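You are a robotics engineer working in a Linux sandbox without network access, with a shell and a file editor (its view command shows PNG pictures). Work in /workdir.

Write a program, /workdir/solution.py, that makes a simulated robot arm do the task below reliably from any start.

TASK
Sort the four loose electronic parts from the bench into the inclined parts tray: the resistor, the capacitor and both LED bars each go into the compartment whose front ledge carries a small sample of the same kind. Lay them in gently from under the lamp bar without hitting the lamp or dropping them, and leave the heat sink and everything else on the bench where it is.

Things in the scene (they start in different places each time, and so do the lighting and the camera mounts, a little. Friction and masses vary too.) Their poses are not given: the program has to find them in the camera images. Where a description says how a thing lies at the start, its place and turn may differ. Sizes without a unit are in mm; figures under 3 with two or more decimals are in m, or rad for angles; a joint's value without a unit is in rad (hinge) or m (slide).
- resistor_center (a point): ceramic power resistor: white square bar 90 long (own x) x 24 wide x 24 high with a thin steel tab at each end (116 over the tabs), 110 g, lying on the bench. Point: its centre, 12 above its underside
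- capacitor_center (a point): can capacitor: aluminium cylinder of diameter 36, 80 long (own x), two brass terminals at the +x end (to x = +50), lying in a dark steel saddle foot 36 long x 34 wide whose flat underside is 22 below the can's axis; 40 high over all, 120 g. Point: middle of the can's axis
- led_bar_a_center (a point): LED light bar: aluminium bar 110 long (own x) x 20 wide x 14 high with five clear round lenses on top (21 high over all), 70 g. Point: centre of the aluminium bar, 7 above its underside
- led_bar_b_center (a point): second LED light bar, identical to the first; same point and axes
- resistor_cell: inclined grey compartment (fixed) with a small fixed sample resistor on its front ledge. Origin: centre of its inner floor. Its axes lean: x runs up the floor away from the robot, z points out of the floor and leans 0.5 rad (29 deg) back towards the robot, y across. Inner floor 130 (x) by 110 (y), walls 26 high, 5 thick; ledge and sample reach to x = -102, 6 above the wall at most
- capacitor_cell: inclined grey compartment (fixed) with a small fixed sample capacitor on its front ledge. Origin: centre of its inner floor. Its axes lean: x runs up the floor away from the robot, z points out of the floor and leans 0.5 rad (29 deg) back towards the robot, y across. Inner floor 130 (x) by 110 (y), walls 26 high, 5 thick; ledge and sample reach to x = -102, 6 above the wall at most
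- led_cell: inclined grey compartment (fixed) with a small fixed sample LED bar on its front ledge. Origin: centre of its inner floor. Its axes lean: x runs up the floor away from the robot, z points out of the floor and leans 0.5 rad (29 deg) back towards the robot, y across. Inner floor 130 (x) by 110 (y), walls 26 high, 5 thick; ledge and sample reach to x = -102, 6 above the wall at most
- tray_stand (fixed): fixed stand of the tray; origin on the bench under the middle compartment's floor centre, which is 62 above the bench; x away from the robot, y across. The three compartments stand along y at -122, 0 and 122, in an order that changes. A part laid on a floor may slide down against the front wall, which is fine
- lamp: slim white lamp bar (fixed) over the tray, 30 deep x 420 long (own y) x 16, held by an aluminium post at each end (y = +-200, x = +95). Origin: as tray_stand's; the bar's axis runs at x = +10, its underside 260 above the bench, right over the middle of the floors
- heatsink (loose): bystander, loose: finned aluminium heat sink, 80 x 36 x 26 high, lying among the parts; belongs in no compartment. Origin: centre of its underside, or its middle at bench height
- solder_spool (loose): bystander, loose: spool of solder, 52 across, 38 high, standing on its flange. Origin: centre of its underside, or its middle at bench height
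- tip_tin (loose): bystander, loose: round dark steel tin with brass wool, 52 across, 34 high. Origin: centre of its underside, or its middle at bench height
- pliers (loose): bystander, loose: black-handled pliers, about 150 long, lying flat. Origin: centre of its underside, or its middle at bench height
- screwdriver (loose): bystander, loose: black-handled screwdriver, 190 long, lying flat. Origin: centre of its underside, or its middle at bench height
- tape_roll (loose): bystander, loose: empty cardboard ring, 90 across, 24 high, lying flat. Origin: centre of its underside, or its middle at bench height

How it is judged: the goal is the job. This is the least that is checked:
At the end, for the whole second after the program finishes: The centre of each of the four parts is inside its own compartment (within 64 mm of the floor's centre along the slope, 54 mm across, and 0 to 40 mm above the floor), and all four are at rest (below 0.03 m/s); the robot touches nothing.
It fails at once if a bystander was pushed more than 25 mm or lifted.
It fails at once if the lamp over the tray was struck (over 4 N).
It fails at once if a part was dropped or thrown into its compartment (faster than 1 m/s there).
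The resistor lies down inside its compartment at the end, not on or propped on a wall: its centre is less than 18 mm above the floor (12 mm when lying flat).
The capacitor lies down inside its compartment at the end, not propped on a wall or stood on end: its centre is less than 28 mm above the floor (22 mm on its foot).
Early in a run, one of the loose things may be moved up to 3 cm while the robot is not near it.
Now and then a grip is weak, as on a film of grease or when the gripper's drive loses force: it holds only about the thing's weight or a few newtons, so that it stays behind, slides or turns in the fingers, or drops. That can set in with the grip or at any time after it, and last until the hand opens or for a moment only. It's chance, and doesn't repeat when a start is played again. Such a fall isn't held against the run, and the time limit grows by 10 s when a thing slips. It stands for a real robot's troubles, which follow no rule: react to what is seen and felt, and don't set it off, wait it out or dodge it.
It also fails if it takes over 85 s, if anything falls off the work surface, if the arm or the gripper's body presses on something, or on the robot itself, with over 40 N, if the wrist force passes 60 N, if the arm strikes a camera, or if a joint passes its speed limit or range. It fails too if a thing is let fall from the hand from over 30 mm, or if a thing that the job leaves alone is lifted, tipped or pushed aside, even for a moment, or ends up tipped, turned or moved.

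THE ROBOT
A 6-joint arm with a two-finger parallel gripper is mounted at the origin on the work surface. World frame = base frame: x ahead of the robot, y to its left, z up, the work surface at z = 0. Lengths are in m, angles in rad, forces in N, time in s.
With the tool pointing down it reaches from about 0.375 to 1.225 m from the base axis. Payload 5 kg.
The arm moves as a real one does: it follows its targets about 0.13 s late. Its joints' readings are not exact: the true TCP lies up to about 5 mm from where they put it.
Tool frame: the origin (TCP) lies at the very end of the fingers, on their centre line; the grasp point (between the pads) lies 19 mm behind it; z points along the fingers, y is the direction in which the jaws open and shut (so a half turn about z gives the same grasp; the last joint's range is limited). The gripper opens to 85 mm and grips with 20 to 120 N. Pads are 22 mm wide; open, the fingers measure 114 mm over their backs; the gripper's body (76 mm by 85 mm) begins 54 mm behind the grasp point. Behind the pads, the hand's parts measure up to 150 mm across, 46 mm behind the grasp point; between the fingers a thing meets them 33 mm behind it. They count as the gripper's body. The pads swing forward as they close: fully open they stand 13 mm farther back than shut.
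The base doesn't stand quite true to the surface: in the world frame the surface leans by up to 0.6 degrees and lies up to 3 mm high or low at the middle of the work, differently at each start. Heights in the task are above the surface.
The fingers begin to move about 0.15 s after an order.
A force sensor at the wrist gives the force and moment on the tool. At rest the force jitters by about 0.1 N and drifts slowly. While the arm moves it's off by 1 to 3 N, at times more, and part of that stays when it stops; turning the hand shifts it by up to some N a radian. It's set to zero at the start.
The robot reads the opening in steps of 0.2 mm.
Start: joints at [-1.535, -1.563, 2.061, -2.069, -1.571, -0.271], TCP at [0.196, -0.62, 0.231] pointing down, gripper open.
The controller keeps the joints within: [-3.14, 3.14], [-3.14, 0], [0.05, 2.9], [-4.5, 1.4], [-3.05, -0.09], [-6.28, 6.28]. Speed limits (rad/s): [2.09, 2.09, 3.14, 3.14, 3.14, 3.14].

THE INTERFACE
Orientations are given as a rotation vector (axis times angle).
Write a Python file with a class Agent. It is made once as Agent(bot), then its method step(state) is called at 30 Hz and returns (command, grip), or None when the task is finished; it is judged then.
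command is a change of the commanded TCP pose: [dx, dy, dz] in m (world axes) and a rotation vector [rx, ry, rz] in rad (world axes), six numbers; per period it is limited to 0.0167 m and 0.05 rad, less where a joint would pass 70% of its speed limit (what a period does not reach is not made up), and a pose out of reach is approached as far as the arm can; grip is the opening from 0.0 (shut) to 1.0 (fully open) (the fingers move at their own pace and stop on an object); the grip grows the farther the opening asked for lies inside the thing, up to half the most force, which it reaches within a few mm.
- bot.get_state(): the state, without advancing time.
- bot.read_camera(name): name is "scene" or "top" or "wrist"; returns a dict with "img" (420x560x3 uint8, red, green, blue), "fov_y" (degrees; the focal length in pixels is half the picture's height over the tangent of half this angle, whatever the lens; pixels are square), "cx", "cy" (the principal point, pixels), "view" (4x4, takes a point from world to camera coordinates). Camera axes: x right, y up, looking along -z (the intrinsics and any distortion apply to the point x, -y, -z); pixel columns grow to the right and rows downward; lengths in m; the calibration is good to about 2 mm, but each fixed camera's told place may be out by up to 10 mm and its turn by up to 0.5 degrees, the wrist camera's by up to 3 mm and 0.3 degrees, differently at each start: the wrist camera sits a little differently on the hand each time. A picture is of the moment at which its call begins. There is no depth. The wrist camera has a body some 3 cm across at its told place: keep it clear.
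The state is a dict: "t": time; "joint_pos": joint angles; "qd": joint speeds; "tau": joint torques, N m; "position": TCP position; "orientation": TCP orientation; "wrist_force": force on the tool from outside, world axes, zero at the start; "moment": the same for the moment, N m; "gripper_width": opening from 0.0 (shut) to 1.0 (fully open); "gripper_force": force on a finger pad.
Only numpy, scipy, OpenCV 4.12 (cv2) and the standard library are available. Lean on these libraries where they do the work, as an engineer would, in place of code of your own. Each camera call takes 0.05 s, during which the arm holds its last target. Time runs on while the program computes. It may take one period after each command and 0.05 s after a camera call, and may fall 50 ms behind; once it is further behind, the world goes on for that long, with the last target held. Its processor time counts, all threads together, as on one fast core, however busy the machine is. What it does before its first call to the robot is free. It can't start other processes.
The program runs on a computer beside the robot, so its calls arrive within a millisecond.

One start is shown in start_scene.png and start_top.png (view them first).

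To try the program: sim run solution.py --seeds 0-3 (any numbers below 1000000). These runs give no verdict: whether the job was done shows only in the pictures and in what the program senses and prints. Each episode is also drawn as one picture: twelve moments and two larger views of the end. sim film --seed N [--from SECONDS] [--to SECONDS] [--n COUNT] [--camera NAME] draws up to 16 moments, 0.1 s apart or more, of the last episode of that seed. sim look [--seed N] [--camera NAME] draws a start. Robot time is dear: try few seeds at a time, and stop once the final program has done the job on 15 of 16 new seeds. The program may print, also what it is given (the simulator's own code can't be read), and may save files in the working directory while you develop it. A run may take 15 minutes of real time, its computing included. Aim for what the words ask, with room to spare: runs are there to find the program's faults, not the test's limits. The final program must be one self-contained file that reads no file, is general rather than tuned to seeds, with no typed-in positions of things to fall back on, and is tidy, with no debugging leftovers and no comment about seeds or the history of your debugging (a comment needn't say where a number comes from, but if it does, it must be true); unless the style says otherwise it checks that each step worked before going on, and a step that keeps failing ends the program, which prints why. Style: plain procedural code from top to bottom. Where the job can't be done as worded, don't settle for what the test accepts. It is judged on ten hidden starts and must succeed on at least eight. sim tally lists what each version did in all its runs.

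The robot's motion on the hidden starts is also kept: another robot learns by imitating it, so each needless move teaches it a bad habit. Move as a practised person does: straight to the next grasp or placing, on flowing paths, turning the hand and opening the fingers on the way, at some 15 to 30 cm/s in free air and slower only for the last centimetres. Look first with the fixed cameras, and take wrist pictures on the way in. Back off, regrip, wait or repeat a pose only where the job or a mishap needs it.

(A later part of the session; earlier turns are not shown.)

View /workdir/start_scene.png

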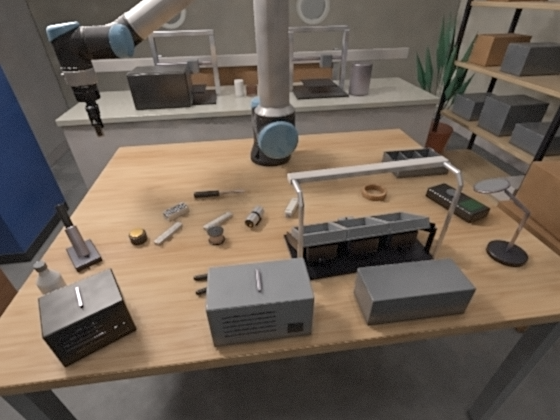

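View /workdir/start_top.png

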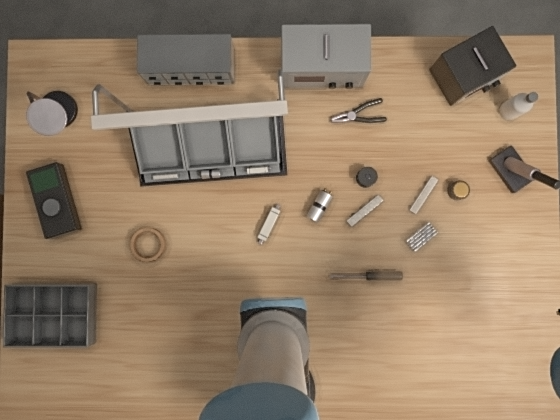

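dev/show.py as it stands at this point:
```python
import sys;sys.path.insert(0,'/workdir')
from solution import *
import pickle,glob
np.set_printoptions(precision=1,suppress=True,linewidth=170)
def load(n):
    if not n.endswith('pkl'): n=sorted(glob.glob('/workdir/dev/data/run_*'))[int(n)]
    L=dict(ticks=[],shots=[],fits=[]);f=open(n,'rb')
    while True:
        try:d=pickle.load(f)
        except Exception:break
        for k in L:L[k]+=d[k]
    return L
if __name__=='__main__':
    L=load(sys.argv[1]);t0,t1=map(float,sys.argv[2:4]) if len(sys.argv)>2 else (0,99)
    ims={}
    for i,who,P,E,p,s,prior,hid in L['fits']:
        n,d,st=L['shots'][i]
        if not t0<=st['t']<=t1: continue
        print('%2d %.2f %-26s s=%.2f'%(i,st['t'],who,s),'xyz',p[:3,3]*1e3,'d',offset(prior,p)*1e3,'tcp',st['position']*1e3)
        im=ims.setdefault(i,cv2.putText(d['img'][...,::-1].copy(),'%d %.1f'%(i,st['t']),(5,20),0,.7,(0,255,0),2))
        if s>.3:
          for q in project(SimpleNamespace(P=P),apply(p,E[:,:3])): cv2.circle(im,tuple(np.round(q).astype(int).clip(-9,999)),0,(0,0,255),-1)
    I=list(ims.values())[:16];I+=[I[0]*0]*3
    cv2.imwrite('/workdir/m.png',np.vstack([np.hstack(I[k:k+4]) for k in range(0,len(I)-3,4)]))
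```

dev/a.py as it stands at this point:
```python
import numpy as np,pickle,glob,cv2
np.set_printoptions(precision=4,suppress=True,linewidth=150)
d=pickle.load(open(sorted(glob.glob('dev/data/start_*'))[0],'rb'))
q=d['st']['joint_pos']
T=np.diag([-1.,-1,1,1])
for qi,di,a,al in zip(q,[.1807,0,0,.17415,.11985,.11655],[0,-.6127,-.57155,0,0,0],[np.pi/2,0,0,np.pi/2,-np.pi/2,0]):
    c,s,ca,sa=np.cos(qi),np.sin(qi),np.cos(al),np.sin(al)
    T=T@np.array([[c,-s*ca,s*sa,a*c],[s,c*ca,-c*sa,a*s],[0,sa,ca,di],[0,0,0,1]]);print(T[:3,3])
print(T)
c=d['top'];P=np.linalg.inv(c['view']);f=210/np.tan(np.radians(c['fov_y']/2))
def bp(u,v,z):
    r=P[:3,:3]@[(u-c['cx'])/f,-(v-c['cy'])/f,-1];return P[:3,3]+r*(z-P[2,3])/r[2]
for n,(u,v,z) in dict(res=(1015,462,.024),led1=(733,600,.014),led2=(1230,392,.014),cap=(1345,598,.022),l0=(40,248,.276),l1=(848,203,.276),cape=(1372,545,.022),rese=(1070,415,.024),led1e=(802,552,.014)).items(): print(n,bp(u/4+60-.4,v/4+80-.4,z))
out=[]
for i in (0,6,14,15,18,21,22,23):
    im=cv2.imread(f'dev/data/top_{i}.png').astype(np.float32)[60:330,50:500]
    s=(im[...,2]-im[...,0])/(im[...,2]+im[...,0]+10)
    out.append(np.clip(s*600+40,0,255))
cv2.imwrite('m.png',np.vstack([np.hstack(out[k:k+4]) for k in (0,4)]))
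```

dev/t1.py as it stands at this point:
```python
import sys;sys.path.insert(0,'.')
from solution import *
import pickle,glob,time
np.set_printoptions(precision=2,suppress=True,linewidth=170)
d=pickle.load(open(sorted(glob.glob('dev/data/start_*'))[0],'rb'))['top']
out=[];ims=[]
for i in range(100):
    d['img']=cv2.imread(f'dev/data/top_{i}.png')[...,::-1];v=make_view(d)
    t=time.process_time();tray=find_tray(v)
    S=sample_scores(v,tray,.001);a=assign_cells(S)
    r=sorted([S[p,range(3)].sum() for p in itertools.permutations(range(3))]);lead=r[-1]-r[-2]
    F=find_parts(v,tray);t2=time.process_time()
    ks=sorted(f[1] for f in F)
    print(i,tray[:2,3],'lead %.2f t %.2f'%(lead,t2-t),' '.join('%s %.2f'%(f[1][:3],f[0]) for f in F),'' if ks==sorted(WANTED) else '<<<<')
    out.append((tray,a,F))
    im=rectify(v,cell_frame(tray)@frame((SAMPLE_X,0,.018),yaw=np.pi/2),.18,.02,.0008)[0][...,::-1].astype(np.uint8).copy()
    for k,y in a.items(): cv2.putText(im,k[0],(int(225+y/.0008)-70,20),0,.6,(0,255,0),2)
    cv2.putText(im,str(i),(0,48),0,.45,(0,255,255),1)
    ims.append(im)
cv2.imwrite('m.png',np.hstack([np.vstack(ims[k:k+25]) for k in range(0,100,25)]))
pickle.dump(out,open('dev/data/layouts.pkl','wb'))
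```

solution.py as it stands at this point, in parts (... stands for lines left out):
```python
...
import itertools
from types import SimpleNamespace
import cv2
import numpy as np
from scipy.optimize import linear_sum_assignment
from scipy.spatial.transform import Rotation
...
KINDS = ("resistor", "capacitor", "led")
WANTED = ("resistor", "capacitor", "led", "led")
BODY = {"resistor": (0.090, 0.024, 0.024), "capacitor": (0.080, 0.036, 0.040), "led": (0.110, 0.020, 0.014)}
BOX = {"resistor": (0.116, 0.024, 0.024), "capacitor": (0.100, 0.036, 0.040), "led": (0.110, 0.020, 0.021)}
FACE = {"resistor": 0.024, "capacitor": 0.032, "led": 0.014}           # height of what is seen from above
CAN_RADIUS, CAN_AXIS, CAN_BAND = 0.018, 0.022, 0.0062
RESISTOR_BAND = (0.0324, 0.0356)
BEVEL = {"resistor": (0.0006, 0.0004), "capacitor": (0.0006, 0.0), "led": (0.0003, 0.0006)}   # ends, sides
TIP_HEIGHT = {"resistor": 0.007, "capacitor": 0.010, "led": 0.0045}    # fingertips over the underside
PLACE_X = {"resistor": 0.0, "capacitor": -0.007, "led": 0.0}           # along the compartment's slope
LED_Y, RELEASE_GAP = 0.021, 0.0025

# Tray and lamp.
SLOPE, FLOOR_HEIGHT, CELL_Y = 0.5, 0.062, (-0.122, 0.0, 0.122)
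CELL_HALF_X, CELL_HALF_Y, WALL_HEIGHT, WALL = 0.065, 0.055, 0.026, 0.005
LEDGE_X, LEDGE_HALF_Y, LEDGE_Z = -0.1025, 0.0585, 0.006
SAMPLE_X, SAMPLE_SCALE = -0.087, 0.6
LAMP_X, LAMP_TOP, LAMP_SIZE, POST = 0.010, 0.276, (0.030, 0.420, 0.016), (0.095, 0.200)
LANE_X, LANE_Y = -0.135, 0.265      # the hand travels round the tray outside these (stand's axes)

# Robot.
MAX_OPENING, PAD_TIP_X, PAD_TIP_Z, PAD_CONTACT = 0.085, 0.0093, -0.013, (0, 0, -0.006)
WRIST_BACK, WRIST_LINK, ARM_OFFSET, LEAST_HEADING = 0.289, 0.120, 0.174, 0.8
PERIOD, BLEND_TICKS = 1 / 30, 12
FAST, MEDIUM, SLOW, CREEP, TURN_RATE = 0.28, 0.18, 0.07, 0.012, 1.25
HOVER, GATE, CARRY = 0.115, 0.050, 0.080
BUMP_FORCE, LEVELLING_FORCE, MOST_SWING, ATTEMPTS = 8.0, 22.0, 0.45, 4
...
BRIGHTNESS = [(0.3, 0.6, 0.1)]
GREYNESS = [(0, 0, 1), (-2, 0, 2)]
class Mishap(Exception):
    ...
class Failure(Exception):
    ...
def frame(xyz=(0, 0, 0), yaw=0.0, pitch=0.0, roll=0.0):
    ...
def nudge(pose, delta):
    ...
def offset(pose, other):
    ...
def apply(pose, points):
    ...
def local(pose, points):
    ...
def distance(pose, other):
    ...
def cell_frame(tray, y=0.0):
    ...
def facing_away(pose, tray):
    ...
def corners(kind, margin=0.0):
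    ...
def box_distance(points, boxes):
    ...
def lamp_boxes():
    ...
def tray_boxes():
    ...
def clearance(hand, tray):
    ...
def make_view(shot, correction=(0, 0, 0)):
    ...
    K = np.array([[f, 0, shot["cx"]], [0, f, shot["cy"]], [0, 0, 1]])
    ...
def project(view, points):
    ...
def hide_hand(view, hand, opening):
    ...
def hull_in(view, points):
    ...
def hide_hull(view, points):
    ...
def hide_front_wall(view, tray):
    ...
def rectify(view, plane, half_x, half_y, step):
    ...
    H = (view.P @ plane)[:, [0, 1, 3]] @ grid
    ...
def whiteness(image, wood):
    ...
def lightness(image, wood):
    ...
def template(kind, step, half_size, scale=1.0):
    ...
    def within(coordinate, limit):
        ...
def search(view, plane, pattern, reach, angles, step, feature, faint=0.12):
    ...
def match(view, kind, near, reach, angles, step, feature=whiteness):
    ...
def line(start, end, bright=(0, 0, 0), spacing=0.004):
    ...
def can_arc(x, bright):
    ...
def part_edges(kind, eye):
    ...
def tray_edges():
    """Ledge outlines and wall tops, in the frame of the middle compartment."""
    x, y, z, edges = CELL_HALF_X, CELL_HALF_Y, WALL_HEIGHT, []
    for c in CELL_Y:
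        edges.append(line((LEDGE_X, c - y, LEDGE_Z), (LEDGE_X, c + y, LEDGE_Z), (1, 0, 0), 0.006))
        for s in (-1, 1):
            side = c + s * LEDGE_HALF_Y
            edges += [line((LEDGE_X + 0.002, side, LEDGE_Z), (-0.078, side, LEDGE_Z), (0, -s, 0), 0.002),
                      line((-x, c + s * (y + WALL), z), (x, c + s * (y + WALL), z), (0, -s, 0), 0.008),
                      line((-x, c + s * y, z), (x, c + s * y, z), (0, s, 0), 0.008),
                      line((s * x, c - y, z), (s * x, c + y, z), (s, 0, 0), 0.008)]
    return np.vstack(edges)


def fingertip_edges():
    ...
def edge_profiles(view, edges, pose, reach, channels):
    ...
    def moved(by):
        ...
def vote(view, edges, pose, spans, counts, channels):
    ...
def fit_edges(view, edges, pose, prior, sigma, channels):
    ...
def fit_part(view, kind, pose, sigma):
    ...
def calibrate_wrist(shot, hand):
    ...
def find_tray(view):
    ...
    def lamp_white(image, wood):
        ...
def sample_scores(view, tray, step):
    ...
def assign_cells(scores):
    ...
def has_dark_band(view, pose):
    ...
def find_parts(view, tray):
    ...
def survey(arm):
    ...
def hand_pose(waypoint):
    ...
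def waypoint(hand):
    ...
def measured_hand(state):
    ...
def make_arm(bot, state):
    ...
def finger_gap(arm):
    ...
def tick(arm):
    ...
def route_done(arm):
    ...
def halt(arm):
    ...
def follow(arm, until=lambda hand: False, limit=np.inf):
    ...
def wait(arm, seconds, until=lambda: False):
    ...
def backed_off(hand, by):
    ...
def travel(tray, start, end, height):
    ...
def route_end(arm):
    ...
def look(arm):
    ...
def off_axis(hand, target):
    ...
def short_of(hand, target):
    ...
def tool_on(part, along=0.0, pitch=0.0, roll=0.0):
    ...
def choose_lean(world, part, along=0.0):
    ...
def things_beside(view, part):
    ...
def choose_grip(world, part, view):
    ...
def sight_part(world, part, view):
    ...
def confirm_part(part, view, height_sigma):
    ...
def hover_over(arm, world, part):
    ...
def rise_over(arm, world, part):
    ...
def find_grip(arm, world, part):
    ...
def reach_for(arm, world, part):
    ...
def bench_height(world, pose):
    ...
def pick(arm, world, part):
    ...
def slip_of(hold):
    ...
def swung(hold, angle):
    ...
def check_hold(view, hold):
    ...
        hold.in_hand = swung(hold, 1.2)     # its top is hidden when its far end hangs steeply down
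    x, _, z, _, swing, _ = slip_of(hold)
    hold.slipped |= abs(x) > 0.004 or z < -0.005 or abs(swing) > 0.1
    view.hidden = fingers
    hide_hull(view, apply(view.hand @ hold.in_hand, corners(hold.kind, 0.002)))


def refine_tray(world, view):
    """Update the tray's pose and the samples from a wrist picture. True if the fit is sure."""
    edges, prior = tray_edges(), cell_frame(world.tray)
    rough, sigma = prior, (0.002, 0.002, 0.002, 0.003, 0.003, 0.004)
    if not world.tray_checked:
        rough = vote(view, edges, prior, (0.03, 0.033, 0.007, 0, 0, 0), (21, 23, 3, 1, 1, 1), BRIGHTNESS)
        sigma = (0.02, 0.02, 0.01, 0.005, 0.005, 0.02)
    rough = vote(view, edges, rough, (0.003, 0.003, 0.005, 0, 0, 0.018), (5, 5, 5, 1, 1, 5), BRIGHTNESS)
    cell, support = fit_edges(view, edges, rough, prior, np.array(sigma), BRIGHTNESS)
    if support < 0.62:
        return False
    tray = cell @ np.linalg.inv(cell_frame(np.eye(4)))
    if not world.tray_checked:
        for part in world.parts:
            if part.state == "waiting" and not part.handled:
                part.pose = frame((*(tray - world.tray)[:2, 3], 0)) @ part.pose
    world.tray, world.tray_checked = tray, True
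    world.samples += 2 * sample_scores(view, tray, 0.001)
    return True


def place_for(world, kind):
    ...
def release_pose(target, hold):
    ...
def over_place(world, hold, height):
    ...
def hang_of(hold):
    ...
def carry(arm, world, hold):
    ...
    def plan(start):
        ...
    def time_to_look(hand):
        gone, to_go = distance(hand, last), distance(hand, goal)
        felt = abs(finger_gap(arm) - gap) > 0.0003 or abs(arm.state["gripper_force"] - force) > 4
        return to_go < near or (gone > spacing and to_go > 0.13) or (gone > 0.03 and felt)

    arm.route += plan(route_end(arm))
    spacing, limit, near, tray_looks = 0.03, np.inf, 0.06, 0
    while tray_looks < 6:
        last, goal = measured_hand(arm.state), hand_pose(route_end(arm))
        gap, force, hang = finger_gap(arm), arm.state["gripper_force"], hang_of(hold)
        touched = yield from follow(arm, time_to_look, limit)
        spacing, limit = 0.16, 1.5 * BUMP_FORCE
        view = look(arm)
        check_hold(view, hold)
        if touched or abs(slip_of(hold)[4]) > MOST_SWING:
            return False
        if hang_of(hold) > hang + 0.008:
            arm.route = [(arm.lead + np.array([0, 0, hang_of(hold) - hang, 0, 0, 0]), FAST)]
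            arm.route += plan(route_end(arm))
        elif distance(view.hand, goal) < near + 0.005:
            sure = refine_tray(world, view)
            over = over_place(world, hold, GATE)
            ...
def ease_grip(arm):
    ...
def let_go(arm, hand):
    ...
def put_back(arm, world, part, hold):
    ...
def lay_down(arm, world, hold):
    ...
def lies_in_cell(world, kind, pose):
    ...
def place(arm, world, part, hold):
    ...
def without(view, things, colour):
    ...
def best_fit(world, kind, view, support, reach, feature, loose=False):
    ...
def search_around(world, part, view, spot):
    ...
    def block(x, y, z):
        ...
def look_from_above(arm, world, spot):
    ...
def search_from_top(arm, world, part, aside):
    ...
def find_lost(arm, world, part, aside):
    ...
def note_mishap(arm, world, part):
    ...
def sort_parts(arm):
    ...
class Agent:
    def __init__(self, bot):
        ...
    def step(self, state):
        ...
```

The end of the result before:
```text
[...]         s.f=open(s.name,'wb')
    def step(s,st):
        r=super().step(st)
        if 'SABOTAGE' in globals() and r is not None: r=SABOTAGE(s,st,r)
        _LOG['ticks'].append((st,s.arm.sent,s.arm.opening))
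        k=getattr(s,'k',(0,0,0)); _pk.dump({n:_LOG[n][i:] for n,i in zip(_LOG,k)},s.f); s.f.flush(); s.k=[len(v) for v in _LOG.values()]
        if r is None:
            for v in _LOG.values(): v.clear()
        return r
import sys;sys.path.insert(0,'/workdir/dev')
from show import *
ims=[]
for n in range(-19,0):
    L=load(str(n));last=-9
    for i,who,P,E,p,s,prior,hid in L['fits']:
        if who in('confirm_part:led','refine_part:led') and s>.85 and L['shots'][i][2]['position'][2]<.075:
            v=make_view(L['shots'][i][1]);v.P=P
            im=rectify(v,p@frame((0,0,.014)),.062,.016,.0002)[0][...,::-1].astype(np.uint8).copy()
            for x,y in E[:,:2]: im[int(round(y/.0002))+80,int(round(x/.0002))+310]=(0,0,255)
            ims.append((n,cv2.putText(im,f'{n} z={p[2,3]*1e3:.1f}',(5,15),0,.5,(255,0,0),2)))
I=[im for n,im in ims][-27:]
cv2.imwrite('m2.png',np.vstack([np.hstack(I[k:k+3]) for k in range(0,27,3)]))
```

```bash
cd /workdir && python3 dev/show.py -2 0 12; cat > dev/t12.py <<'E'
import sys;sys.path.insert(0,'/workdir/dev')
from show import *
ims=[]
for n in (-2,-1,-4,-7):
    L=load(str(n))
    f=[f for f in L['fits'] if f[1]=='refine_tray'][0]
    i,who,P,E,p,s,prior,hid=f
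    im=cv2.resize(L['shots'][i][1]['img'][...,::-1],None,fx=1.6,fy=1.6,interpolation=cv2.INTER_CUBIC)
    im=(255*(im/255)**.7).astype(np.uint8)
    for q in project(SimpleNamespace(P=P),apply(p,E[:,:3])): cv2.circle(im,tuple(np.round(q*1.6+.3).astype(int).clip(-9,9999)),1,(0,0,255),-1)
    ims.append(im)
cv2.imwrite('m2.png',np.vstack([np.hstack(ims[:2]),np.hstack(ims[2:])]))
E
python3 dev/t12.py
```

View /workdir/m2.png

```text
 0 0.00 calibrate_wrist            s=1.00 xyz [ 194.4 -619.2  231.7] d [-1.   1.6 -0.4  0.   0.  -0. ] tcp [ 196.3 -619.7  231.3]
 2 2.68 confirm_part:resistor      s=0.94 xyz [ 580.6 -312.8    1.4] d [-1.2  0.2  1.4 -0.   0.1  0.5] tcp [ 569.1 -312.4  120.9]
 3 3.07 confirm_part:resistor      s=0.85 xyz [ 580.7 -312.3    1.7] d [-0.2  0.4  0.2 -0.   0.   1.8] tcp [ 582.  -305.8   71.7]
 4 4.65 check_hold:resistor        s=0.75 xyz [ 580.4 -310.9   36. ] d [  0.1   0.1  -0.4   0.2 -13.7   4.3] tcp [ 580.2 -310.9   43.4]
 5 5.40 check_hold:resistor        s=0.86 xyz [ 532.  -164.5   80.5] d [  0.5  -0.   -0.8  -0.6 -22.4  -5.1] tcp [ 531.4 -164.4   88.3]
 6 6.28 check_hold:resistor        s=0.82 xyz [506.5  47.   98.5] d [ -0.1  -0.1   0.   -0.2 -10.8  -2.2] tcp [504.6  46.5 105.2]
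 6 6.28 refine_tray                s=0.54 xyz [579.3  86.5  57.8] d [-11.9 -14.4   1.8   0.6  -1.   -2.6] tcp [504.6  46.5 105.2]
 7 6.53 check_hold:resistor        s=0.80 xyz [534.2  80.3 105.4] d [ -0.    0.   -0.1  -0.1 -12.   -0.8] tcp [531.2  79.3 111.9]
 7 6.53 refine_tray                s=0.72 xyz [580.7  87.2  56.9] d [-11.  -14.1   0.2 -15.4  -3.   -3.4] tcp [531.2  79.3 111.9]
 8 7.02 check_hold:resistor        s=0.84 xyz [553.   82.8 103.1] d [ -0.1   0.1  -0.1  -0.1 -10.6  -0.5] tcp [549.8  81.8 109.3]
 8 7.02 refine_tray                s=0.78 xyz [581.   87.3  57.1] d [ 0.4 -0.   0.  -1.8  0.1  0. ] tcp [549.8  81.8 109.3]
 9 8.30 check_hold:resistor        s=0.80 xyz [560.6  81.3  95.7] d [-0.  -0.1 -1.4  0.5 23.3  1.8] tcp [556.7  80.3 103.2]
 9 8.30 refine_tray                s=0.79 xyz [581.1  87.4  57.1] d [ 0.1  0.1  0.   0.1 -0.1 -0.5] tcp [556.7  80.3 103.2]
10 10.85 place:resistor             s=0.65 xyz [578.8  86.8  53.8] d [  1.3   0.1  -1.8  -0.4  79.2 -12.2] tcp [567.   83.3  83.2]
Traceback (most recent call last):
  File "/workdir/dev/t12.py", line 6, in <module>
    f=[f for f in L['fits'] if f[1]=='refine_tray'][0]
      ~~~~~~~~~~~~~~~~~~~~~~~~~~~~~~~~~~~~~~~~~~~~~^^^
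IndexError: list index out of range
```

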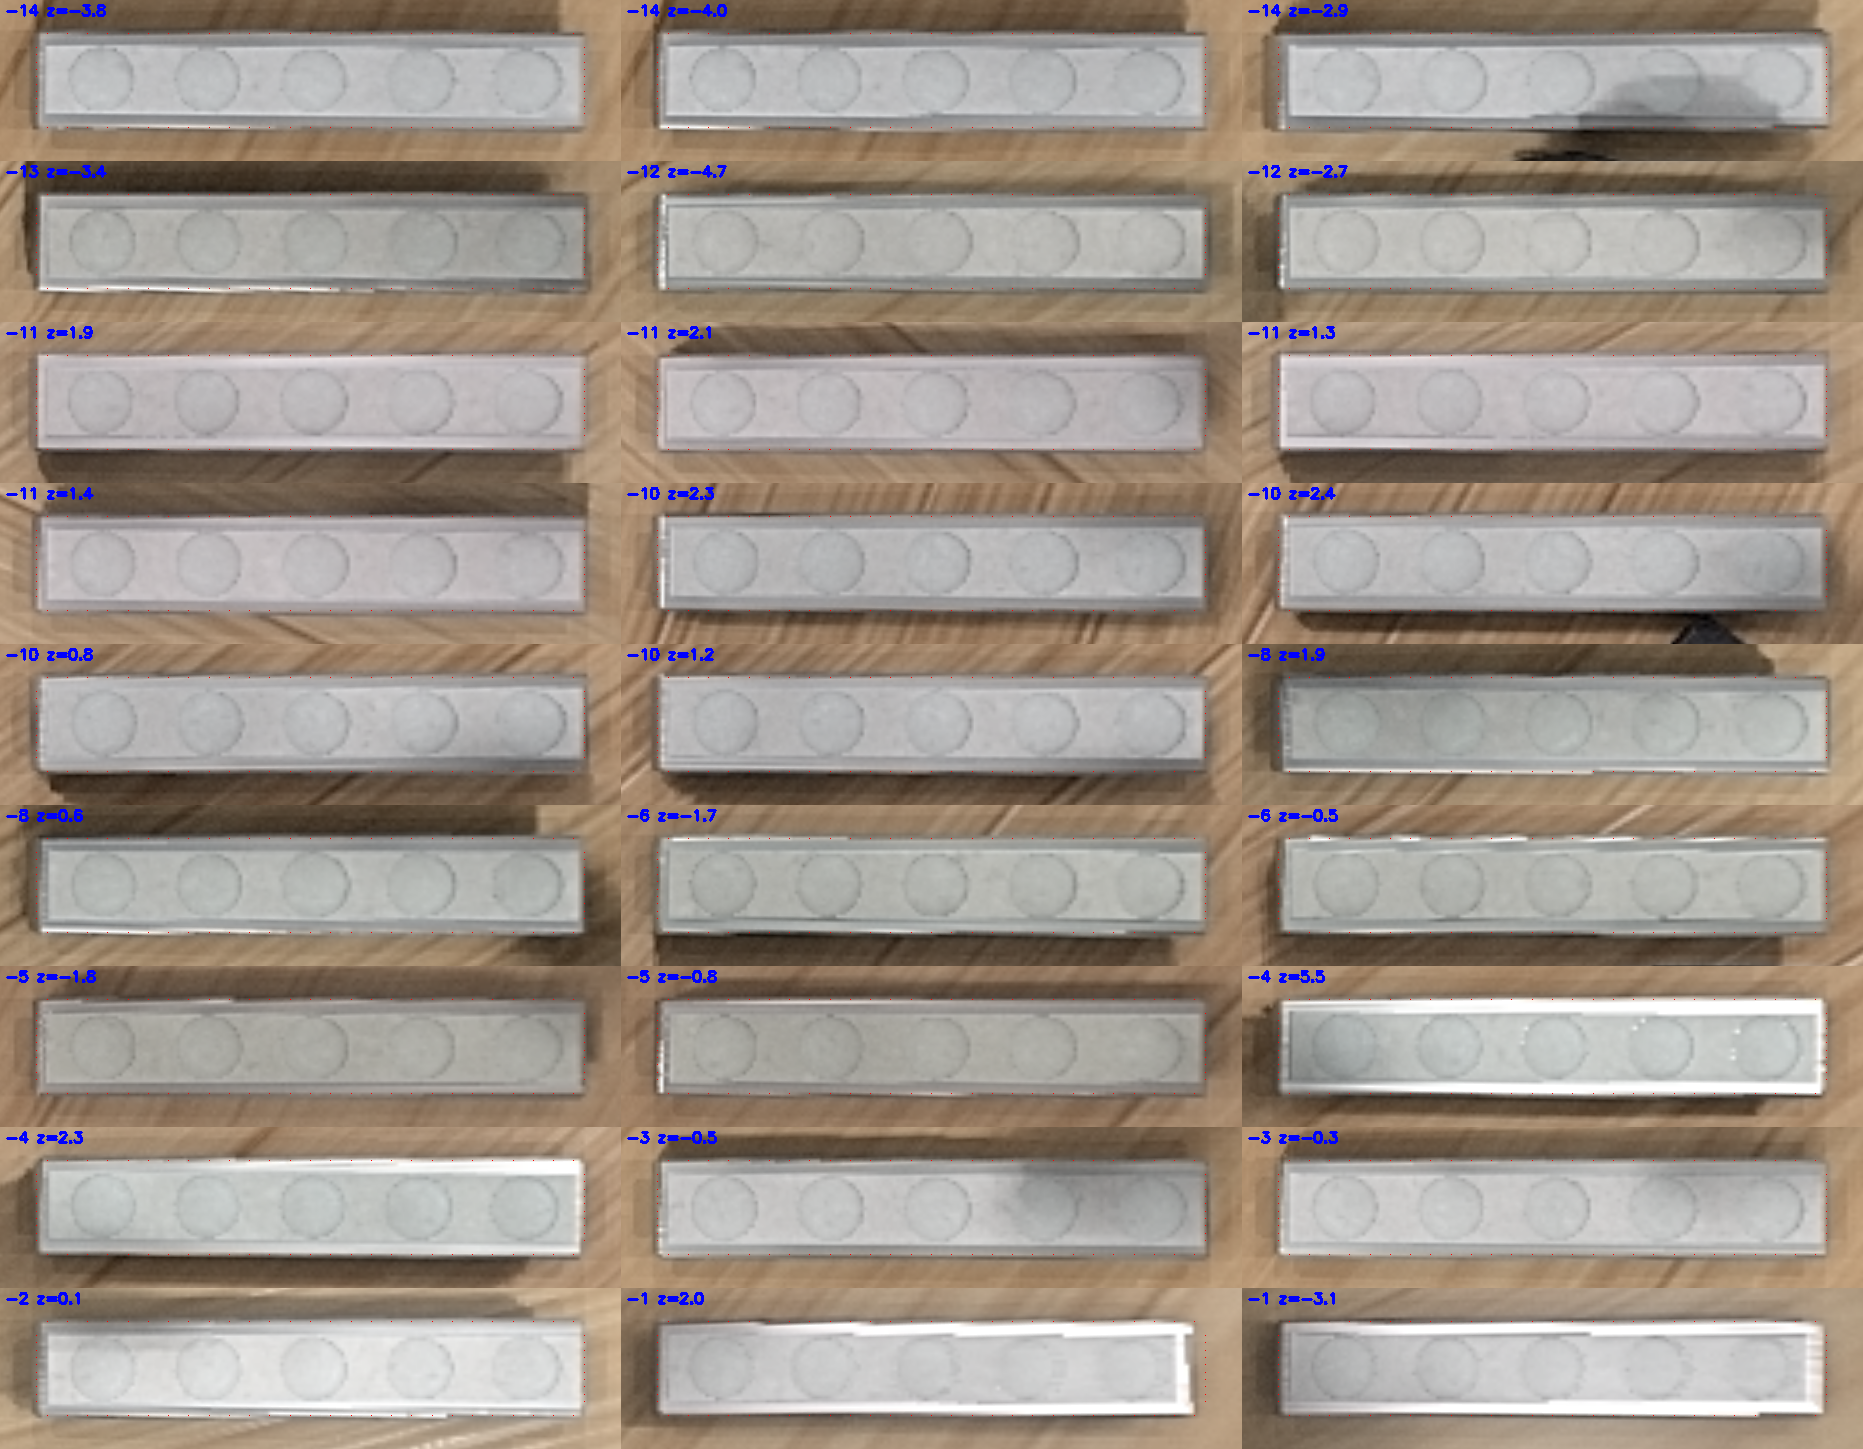

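```bash
cd /workdir && sed -i 's/(-2,-1,-4,-7)/(-2,-1,-4,-5)/; s/\]\[0\]$/][1]/' dev/t12.py && python3 dev/t12.py
```

View /workdir/m2.png

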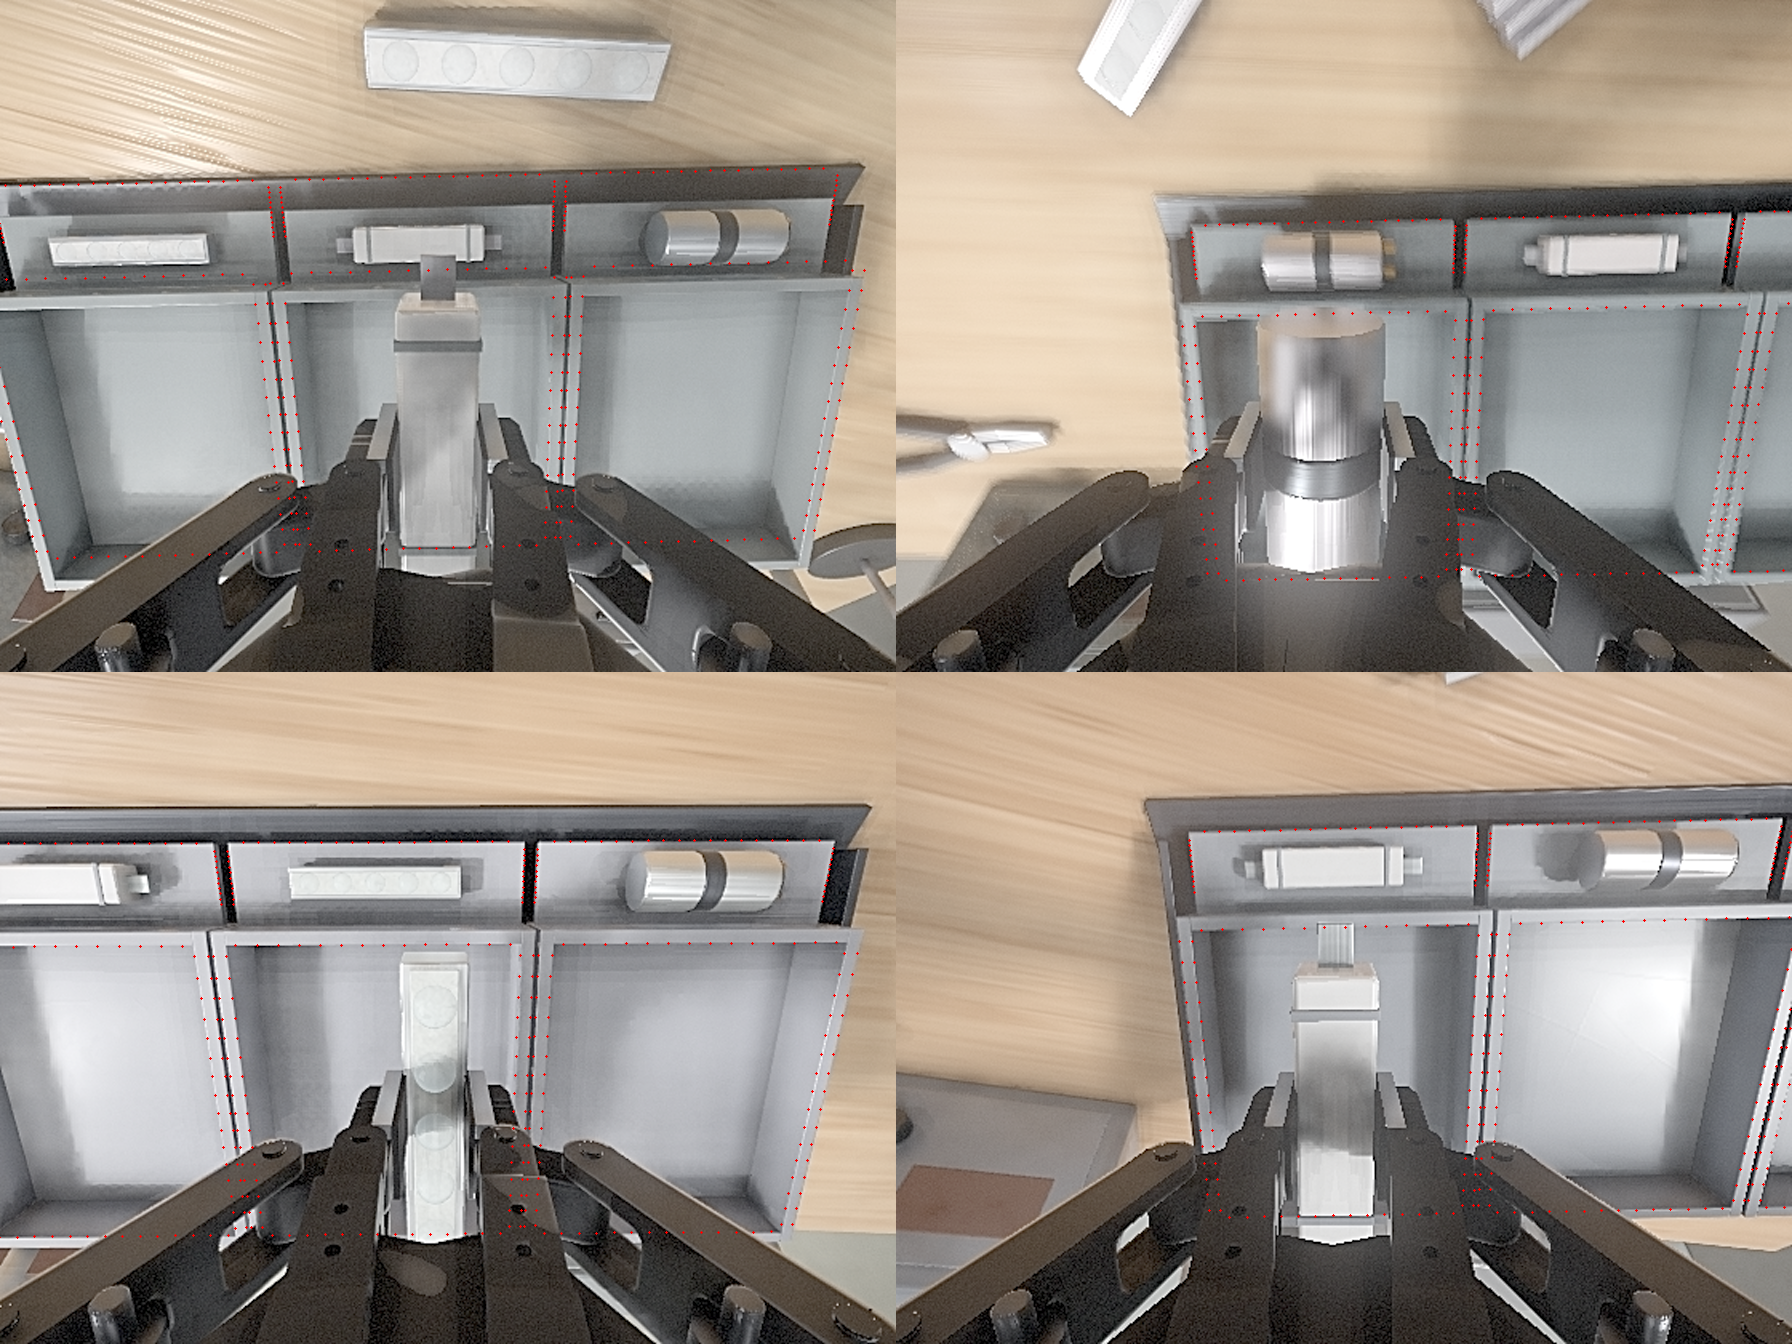

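```bash
cd /workdir && cat > dev/t13.py <<'E'
import sys;sys.path.insert(0,'/workdir/dev')
from show import *
A=[];b=[]
for n in range(-22,0):
    L=load(str(n))
    for i,who,P,E,p,s,prior,hid in L['fits']:
        if who=='refine_tray' and s>.88:
            v=make_view(L['shots'][i][1]);v.P=P
            eye=-np.linalg.solve(P[:,:3],P[:,3])
            tray=p@np.linalg.inv(cell_frame(np.eye(4)))
            im,seen=rectify(v,tray@frame((-.11,0,0.0)),.03,.15,.00025)
            ok=seen.all(1)
            if ok.sum()<100: continue
            pr=np.median(np.log(im[ok][...,0]+12)-np.log(im[ok][...,2]+12)*.5,0)
            g=pr[2:]-pr[:-2];k=g.argmin()+1;x=-.11+(k-120)*.00025
            e=local(tray,eye)
            A.append((1,(x-e[0])/e[2]));b.append(x)
            print(n,i,round(x*1e3,1),e*1e3, round(s,2))
A=np.array(A);b=np.array(b);c=np.linalg.lstsq(A,b,rcond=None)[0];print(c*1e3,np.std(A@c-b)*1e3)
E
python3 dev/t13.py | tail -60
```

```text
-13 11 -100.0 [-188.5  -63.6  212.5] 0.93
-13 12 -99.5 [-204.6  -94.5  251.8] 0.98
-13 15 -99.8 [-232.3 -112.6  235.5] 0.97
-12 5 -99.8 [-206.4  123.4  215.2] 0.94
-12 7 -85.8 [-203.1  145.5  255.4] 0.94
-12 11 -99.8 [-190.8   -8.1  217.4] 0.89
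-12 12 -85.8 [-207.    -3.2  252.7] 0.91
-12 16 -100.0 [-145.4    0.9  223.4] 0.93
-12 21 -100.0 [-195.    81.7  210.9] 0.95
-12 22 -85.8 [-203.7  101.7  255.1] 0.95
-12 27 -99.8 [-194.5 -139.8  216.4] 0.97
-12 28 -85.8 [-211.7 -131.9  242.5] 0.97
-12 30 -86.5 [-206.  -125.   257.8] 0.96
-12 32 -86.2 [-205.7 -125.   257.9] 0.97
-12 34 -86.5 [-205.8 -124.9  257.9] 0.97
-11 5 -99.5 [-221.4   99.1  218. ] 1.0
-11 6 -99.5 [-181.7  124.2  202.4] 0.98
-11 7 -100.0 [-205.4  124.   255.5] 0.99
-11 11 -99.8 [-188.5   14.3  215.6] 0.96
-11 12 -100.0 [-208.1   18.6  253.9] 0.94
-11 16 -99.8 [-231.4   16.4  240.8] 0.93
-11 20 -99.8 [-192.9   11.2  216.4] 0.96
-11 25 -100.0 [-190.8 -132.7  218. ] 1.0
-11 26 -99.2 [-205.5 -120.3  255.2] 1.0
-11 30 -100.2 [-148.  -119.2  220.9] 1.0
-11 35 -100.0 [-198.3  -37.5  211.4] 0.96
-11 36 -99.8 [-218.8  -32.9  247.8] 0.92
-11 40 -100.0 [-190.4  -47.5  217.4] 0.94
-10 5 -99.8 [-198.1 -216.2  287.4] 1.0
-10 13 -99.5 [-217.5  -51.6  206.1] 0.93
-10 18 -99.8 [-204.3  110.   206.8] 1.0
-10 19 -99.8 [-209.4  122.3  247.4] 1.0
-10 23 -100.0 [-194.1  117.2  213.3] 1.0
-10 28 -99.8 [-197.4 -113.7  209.2] 1.0
-10 29 -97.2 [-207.1  -99.5  249.3] 1.0
-10 33 -100.0 [-193.8 -107.5  208. ] 1.0
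-10 38 -100.0 [-199.1 -155.1  205.6] 0.99
-10 39 -97.2 [-216.8 -156.2  235.7] 0.98
-10 43 -100.0 [-195.6 -152.8  208.5] 0.99
-8 15 -99.2 [-212.    99.2  213.6] 1.0
-8 22 -99.8 [-202.7  -78.8  210.5] 1.0
-8 28 -99.8 [-201.8 -149.5  206.9] 0.99
-8 38 -99.8 [-204.1    3.5  250.3] 0.91
-6 6 -98.8 [-206.3 -115.4  214.6] 0.99
-6 12 -99.5 [-187.8    6.6  216. ] 0.94
-6 18 -97.8 [-198.7  112.   214.3] 0.89
-6 23 -100.0 [-192.5 -139.8  211.2] 0.89
-5 6 -99.8 [-199.2 -136.9  219.4] 0.95
-5 7 -100.0 [-171.6 -120.1  204.9] 0.96
-4 7 -99.2 [-210.8    4.   210.2] 0.93
-4 8 -99.8 [-175.3   25.4  195.1] 0.95
-4 13 -99.8 [-188.4   -0.2  213.2] 0.97
-4 20 -99.8 [-201.3  105.   209.9] 0.93
-4 26 -99.8 [-191.1 -139.   214.8] 0.92
-3 8 -100.0 [-202.6  -14.9  215.6] 0.97
-3 9 -100.2 [-178.2    5.5  201.4] 0.93
-3 14 -100.0 [-188.6  132.6  210.4] 0.95
-3 21 -100.0 [-192.3   85.1  211.5] 0.93
-3 27 -100.2 [-194.8 -134.7  210. ] 0.95
[-103.5   10.9] 3.5824717409934395
```

```bash
cd /workdir && cp solution.py dev/v_before.py && python3 - <<'E'
s=open('solution.py').read()
s=s.replace('''    """Ledge outlines and wall tops, in the frame of the middle compartment."""
    x, y, z, edges = CELL_HALF_X, CELL_HALF_Y, WALL_HEIGHT, []
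    for c in CELL_Y:
        edges.append(line((LEDGE_X, c - y, LEDGE_Z), (LEDGE_X, c + y, LEDGE_Z), (1, 0, 0), 0.006))
''','''    """The stand's foot, ledge outlines and wall tops, in the frame of the middle compartment."""
    x, y, z = CELL_HALF_X, CELL_HALF_Y, WALL_HEIGHT
    foot = local(cell_frame(np.eye(4)), [(FOOT_X, -0.18, 0), (FOOT_X, 0.18, 0)])
    edges = [line(*foot, (-1, 0, 0), 0.004)]
    for c in CELL_Y:
        edges += [line((LEDGE_X, c - y, LEDGE_Z), (LEDGE_X, c + y, LEDGE_Z), (1, 0, 0), 0.006),
                  line((-x - WALL, c - y, z), (-x - WALL, c + y, z), (1, 0, 0), 0.008)]
''')
s=s.replace("LEDGE_X, LEDGE_HALF_Y, LEDGE_Z = -0.1025, 0.0585, 0.006\n","LEDGE_X, LEDGE_HALF_Y, LEDGE_Z = -0.1025, 0.0585, 0.006\nFOOT_X = -0.100                     # where the stand's front meets the bench (stand's axes)\n")
open('solution.py','w').write(s)
E
cat > dev/t14.py <<'E'
import sys;sys.path.insert(0,'/workdir/dev')
from show import *
import solution as S, time
rng=np.random.default_rng(0)
sup=[None]
fe=S.fit_edges
def f(*a):
    r=fe(*a);sup[0]=r;return r
S.fit_edges=f
for n in range(-19,0):
    L=load(str(n));rows=[]
    for i,who,P,E,p,s,prior,hid in L['fits']:
        if who!='refine_tray':continue
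        v=make_view(L['shots'][i][1]);v.P=P;v.hidden=hid
        tray=p@np.linalg.inv(cell_frame(np.eye(4)))
        if not rows: 
            good=[g[4] for g in L['fits'] if g[1]=='refine_tray' and g[5]>.7]
            if not good: break
            ref=good[-1]
        res=[]
        for k in range(4):
            w=SimpleNamespace(tray=ref@np.linalg.inv(cell_frame(np.eye(4)))@frame((*rng.uniform(-.018,.018,2),rng.uniform(-.003,.003)),yaw=rng.uniform(-.012,.012)),tray_checked=False,parts=[],samples=np.zeros((3,3)))
            t=time.process_time();S.refine_tray(w,v);t=time.process_time()-t
            res.append((*offset(ref,sup[0][0])[:3]*1e3,sup[0][1]*100))
        res=np.array(res);rows.append(1)
        if len(rows)<5: print(n,i,'old %.2f'%s,res.mean(0),'spread',np.ptp(res,axis=0),'%.3f'%t)
E
python3 dev/t14.py
```

```text
-19 5 old 0.92 [-0.2 -1.   0.8 90.6] spread [0.  0.1 0.1 1.1] 0.097
-19 6 old 0.95 [-0.5 -1.4  0.6 96.3] spread [0. 0. 0. 0.] 0.095
-19 11 old 0.81 [ 0.5 -0.5  0.6 78.5] spread [0.  0.  0.  0.6] 0.079
-19 16 old 0.91 [ 1.3  0.5  0.1 77.8] spread [0.  0.2 0.  2.2] 0.050
-18 5 old 1.00 [  0.9   0.7   0.4 100. ] spread [0.  0.2 0.1 0. ] 0.049
-18 6 old 0.98 [ 1.1  0.5  0.3 98.9] spread [0. 0. 0. 0.] 0.080
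-18 11 old 0.95 [ 0.2  0.2  0.  95.6] spread [0. 0. 0. 0.] 0.096
-18 16 old 1.00 [-0.9 -0.5 -0.2 99.5] spread [0. 0. 0. 0.] 0.050
-17 5 old 0.94 [ 0.6  1.6  0.1 95.4] spread [0.  0.  0.1 0. ] 0.063
-17 6 old 0.91 [ 0.8  1.6 -0.1 93.6] spread [0.  0.  0.1 0. ] 0.063
-17 11 old 0.89 [ 0.5  0.8  0.  92.4] spread [0.  0.  0.  0.6] 0.080
-17 16 old 0.96 [ 0.8  2.5  1.7 89.8] spread [ 0.4  3.9  5.5 24.7] 0.063
-16 5 old 0.96 [ 1.1  0.6  1.2 97.5] spread [0. 0. 0. 0.] 0.079
-16 6 old 0.93 [ 1.3  0.4  0.7 94.5] spread [0. 0. 0. 0.] 0.096
-16 11 old 1.00 [ 1.8  1.3  1.2 99.6] spread [0.  0.2 0.  0. ] 0.063
-16 16 old 1.00 [  0.3  -0.1   0.5 100. ] spread [0. 0. 0. 0.] 0.065
-15 5 old 0.93 [-0.9 -0.8 -0.3 96.3] spread [0.  0.1 0.  0.4] 0.081
-15 6 old 0.85 [-0.4 -0.8 -0.2 90.5] spread [0.  0.  0.  0.2] 0.112
-15 11 old 0.94 [-0.8 -0.4 -0.  94.8] spread [0.  0.  0.4 0.5] 0.064
-15 15 old 0.95 [-1.3 -0.9 -0.6 96.7] spread [0.  0.  0.  0.7] 0.078
-14 4 old 0.00 [ 9.2  4.5 -4.2  0. ] spread [ 4.2 29.7  5.   0. ] 0.001
-14 8 old 0.92 [ 1.2  0.8  0.5 90.1] spread [0.  0.1 0.2 0.8] 0.064
-14 9 old 0.95 [ 0.9  0.2  0.5 96.1] spread [0. 0. 0. 0.] 0.080
-14 14 old 0.90 [ 0.7 -0.1  0.8 91.4] spread [0.  0.  0.  0.3] 0.080
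-13 5 old 0.95 [ 0.4  0.8  0.1 96.1] spread [0.  0.  0.  0.4] 0.065
-13 6 old 0.85 [ 0.9  0.8  0.2 93.5] spread [0. 0. 0. 0.] 0.098
-13 7 old 0.93 [ 1.3  0.4  0.3 91.9] spread [0.  0.  0.  0.2] 0.112
-13 11 old 0.93 [ 0.1  0.6 -0.1 95.9] spread [0.  0.1 0.1 1.1] 0.078
-12 5 old 0.94 [ 0.1  1.5 -0.2 95.4] spread [0. 0. 0. 0.] 0.064
-12 6 old 0.93 [ 0.2  1.4 -0.4 92.8] spread [0.  0.  0.4 0. ] 0.051
-12 7 old 0.94 [ 0.5  1.6 -0.1 95.8] spread [0. 0. 0. 0.] 0.095
-12 11 old 0.89 [-0.1  0.7 -0.3 93.3] spread [0.  0.  0.  0.3] 0.066
-11 5 old 1.00 [  0.6   0.4   0.4 100. ] spread [0.  0.1 0.1 0. ] 0.079
-11 6 old 0.98 [ 0.8  0.3  0.3 97.4] spread [0. 0. 0. 0.] 0.099
-11 7 old 0.99 [ 1.2  0.2  0.4 98.7] spread [0.  0.  0.  0.3] 0.143
-11 11 old 0.96 [-0.  -0.1  0.  96.3] spread [0.  0.  0.  0.3] 0.108
-10 5 old 1.00 [ -0.7  -0.6   0.7 100. ] spread [0.  0.1 0.2 0. ] 0.062
-10 13 old 0.93 [ 1.1  0.8  1.2 96.1] spread [0. 0. 0. 0.] 0.094
-10 18 old 1.00 [  1.9   1.3   1.3 100. ] spread [0.  0.2 0.  0. ] 0.077
-10 19 old 1.00 [  2.5   1.    1.4 100. ] spread [0. 0. 0. 0.] 0.109
-8 8 old 0.00 [  4.1 -11.2  -2.4   0. ] spread [28.9 10.6 11.8  0. ] 0.003
-8 15 old 1.00 [ -0.    1.2   0.3 100. ] spread [0.  0.2 0.1 0. ] 0.063
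-8 16 old 0.94 [ 0.1  0.8  0.  96.1] spread [0.  0.  0.  0.8] 0.080
-8 22 old 1.00 [ -1.8  -0.1   0.2 100. ] spread [0.  0.1 0.1 0. ] 0.079
-6 6 old 0.99 [ 0.7  0.2  0.8 98.4] spread [0.  0.  0.2 0.5] 0.063
-6 7 old 1.00 [ 0.5  1.6 -1.4 91.2] spread [ 0.8  7.3  7.2 32.6] 0.082
-6 12 old 0.94 [ 1.4  0.4  0.6 92.8] spread [0.  0.  0.  0.6] 0.080
-6 18 old 0.89 [ 3.2  1.7  0.5 77.7] spread [0.  0.2 0.1 0.6] 0.063
-5 6 old 0.95 [-1.7 -0.7  0.2 96.7] spread [0.  0.1 0.1 0.5] 0.062
-5 7 old 0.96 [-1.7 -1.5 -0.1 97.2] spread [0.  0.  0.1 0.3] 0.080
-5 13 old 0.88 [-0.1 -0.4  0.4 83.1] spread [0.1 0.  0.  0.7] 0.080
-5 21 old 0.83 [ 1.1  0.2 -0.1 74.5] spread [0.  0.  0.  0.7] 0.075
-4 7 old 0.93 [ 0.7  1.8 -3.3 87.9] spread [ 0.2  4.1 16.5 30.8] 0.081
-4 8 old 0.95 [ 0.9  0.7  0.8 95.8] spread [0.  0.1 0.2 0. ] 0.082
-4 13 old 0.97 [ 0.6  0.6  0.7 98. ] spread [0.  0.  0.  0.3] 0.083
-4 20 old 0.93 [ 1.1  3.5  4.1 84.5] spread [ 0.2  4.7  5.9 23.8] 0.065
-3 8 old 0.97 [ 0.5  0.6 -0.  98.2] spread [0.  0.1 0.  0.4] 0.080
-3 9 old 0.93 [ 0.6  0.6 -0.  94.6] spread [0. 0. 0. 0.] 0.099
-3 14 old 0.95 [ 0.9  1.3 -0.3 95.8] spread [0.  0.  0.1 0.8] 0.065
-3 21 old 0.93 [ 0.8  2.   1.1 88.3] spread [ 0.3  4.   5.5 33.2] 0.078
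-2 6 old 0.54 [12.2  0.4  0.2 90.6] spread [0.  0.1 0.  0.6] 0.095
-2 7 old 0.72 [12.6  0.2  0.2 87.1] spread [ 0.   0.4  1.3 19.8] 0.099
-2 8 old 0.78 [12.5  0.2  0.5 92.9] spread [0.  0.  0.  0.3] 0.112
-2 9 old 0.79 [12.4  0.3  0.5 91.6] spread [0.  0.  0.  0.6] 0.096
-1 7 old 0.53 [ 1.6  0.6 -3.1 46.7] spread [1.1 1.5 1.6 2.9] 0.035
-1 8 old 0.85 [ 0.5 -0.8 -0.2 69.8] spread [1.2 0.5 0.5 4.8] 0.076
-1 9 old 0.95 [-0.8 -1.9 -0.5 96.5] spread [0.  0.  0.  0.3] 0.094
-1 15 old 0.39 [ 6.8  2.9 -1.8 76.7] spread [ 5.9  0.1  0.1 20.8] 0.064
```

```bash
cd /workdir && python3 - <<'E'
s=open('solution.py').read()
old=s[s.index("def refine_tray("):s.index("    tray = cell @ np.linalg.inv(cell_frame(np.eye(4)))")]
new='''def refine_tray(world, view, least_support=0.68):
    """Update the tray's pose and the samples from a wrist picture. True if the fit is sure."""
    edges, prior = tray_edges(), cell_frame(world.tray)
    rough, sigma = prior, (0.002, 0.002, 0.002, 0.003, 0.003, 0.004)
    if not world.tray_checked:
        rough = vote(view, edges, prior, (0.03, 0.033, 0.007, 0, 0, 0), (21, 23, 3, 1, 1, 1), BRIGHTNESS)
        sigma = (0.02, 0.02, 0.01, 0.005, 0.005, 0.02)
    rough = vote(view, edges, rough, (0.005, 0.007, 0.008, 0, 0, 0.016), (5, 9, 7, 1, 1, 5), BRIGHTNESS)
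    cell, support = fit_edges(view, edges, rough, prior, np.array(sigma), BRIGHTNESS)
    if support < least_support:
        return False
'''
s=s.replace(old,new)
s=s.replace('''            sure = refine_tray(world, view)
''','''            sure = refine_tray(world, view, 0.68 if tray_looks else 0.8)   # the first is taken at speed
''')
open('solution.py','w').write(s)
E
sed -i 's/if len(rows)<5: print/if np.ptp(res,axis=0)[:3].max()>1 or res[:,3].min()<80 or abs(res[:,:3]).max()>3: print/; s/range(4)/range(6)/' dev/t14.py; OMP_NUM_THREADS=1 OPENBLAS_NUM_THREADS=1 python3 dev/t14.py;  OMP_NUM_THREADS=1 python3 dev/t1.py | tail -8
```

```text
-19 11 old 0.81 [ 0.5 -0.5  0.6 78.7] spread [0.1 0.  0.1 2.3] 0.034
-19 16 old 0.91 [ 1.4  0.4  0.1 76.6] spread [0.  0.2 0.  0.4] 0.023
-18 6 old 0.98 [ 1.2  0.9  1.7 93.4] spread [ 0.7  2.5  8.8 33. ] 0.025
-14 4 old 0.00 [ 5.6 -0.2 -2.4  0. ] spread [25.1 17.2 17.4  0. ] 0.001
-14 28 old 0.90 [ 2.7  2.   0.  76.7] spread [0.  0.2 0.  0.5] 0.016
-14 38 old 0.00 [-4.1 -0.3  2.5 53.5] spread [12.1  9.   8.1 87.4] 0.013
-14 43 old 0.69 [-4.9 -0.8  1.4 24.7] spread [17.9 30.1  9.3 76.8] 0.001
-13 11 old 0.93 [-0.3  2.9 -3.8 90.4] spread [ 1.2  7.2 11.3 17.1] 0.019
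-8 8 old 0.00 [-1.8 -1.3  1.   0. ] spread [23.6 25.9 13.1  0. ] 0.001
-8 36 old 0.87 [-1.2  0.3  0.6 92.7] spread [0.1 0.8 2.2 5.6] 0.018
-6 18 old 0.89 [ 3.2  1.7  0.5 77.7] spread [0.  0.3 0.1 0.5] 0.015
-5 21 old 0.83 [ 1.2  0.2 -0.1 75.3] spread [0.  0.  0.  1.9] 0.018
-5 28 old 0.87 [ 0.9  0.4  0.2 79.3] spread [0.  0.4 0.3 1.6] 0.017
-2 6 old 0.54 [12.2  0.4  0.2 90.7] spread [0.  0.1 0.  0.6] 0.024
-2 7 old 0.72 [12.6  0.3  0.5 92.1] spread [0. 0. 0. 0.] 0.027
-2 8 old 0.78 [12.5  0.2  0.5 93.1] spread [0.  0.  0.  0.5] 0.029
-2 9 old 0.79 [12.4  0.3  0.5 91.7] spread [0.  0.  0.  0.6] 0.023
-2 14 old 0.86 [11.7  0.1  0.3 97.9] spread [0.  0.2 0.2 0.4] 0.017
-2 15 old 0.82 [11.7  0.  -0.1 96.5] spread [0. 0. 0. 0.] 0.022
-2 16 old 0.85 [11.7  0.  -0.1 96.1] spread [0.  0.  0.  0.3] 0.022
-2 17 old 0.82 [11.7  0.  -0.  95.6] spread [0.  0.  0.1 0.3] 0.022
-1 7 old 0.53 [ 1.7  1.1 -3.8 49.3] spread [ 1.7  2.4  2.7 14.6] 0.010
-1 8 old 0.85 [ 0.4 -0.9 -0.2 70.6] spread [1.3 0.6 0.5 8.9] 0.015
-1 15 old 0.39 [ 8.3  2.9 -1.8 81.2] spread [0.  0.1 0.1 2.1] 0.015
-1 22 old 0.58 [ 2.   1.5  0.2 57.6] spread [2.8 2.1 2.2 5.9] 0.021
-1 23 old 0.78 [-0.4 -0.6 -0.6 78.9] spread [0.  0.  0.3 2.7] 0.027
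-1 31 old 0.48 [ 5.7  2.7 -1.9 67.7] spread [ 3.1  2.   0.2 28. ] 0.014
-1 32 old 0.80 [-0.2 -0.   0.1 80.4] spread [0.  0.  0.  3.2] 0.024
92 [0.63 0.26] lead 0.25 t 0.52 led 0.91 res 0.91 led 0.90 cap 0.85 
93 [0.62 0.24] lead 0.30 t 0.48 led 0.93 res 0.90 led 0.89 cap 0.87 
94 [0.51 0.21] lead 0.18 t 0.42 res 0.90 led 0.87 led 0.86 cap 0.85 
95 [0.52 0.3 ] lead 0.25 t 0.47 led 0.91 res 0.90 led 0.90 cap 0.88 
96 [0.54 0.31] lead 0.25 t 0.33 res 0.90 led 0.87 cap 0.85 led 0.83 
97 [0.65 0.21] lead 0.28 t 0.48 res 0.91 led 0.89 led 0.86 cap 0.83 
98 [0.66 0.2 ] lead 0.24 t 0.37 led 0.89 led 0.88 res 0.87 cap 0.79 
99 [0.59 0.28] lead 0.29 t 0.40 led 0.93 res 0.92 led 0.87 cap 0.83
```

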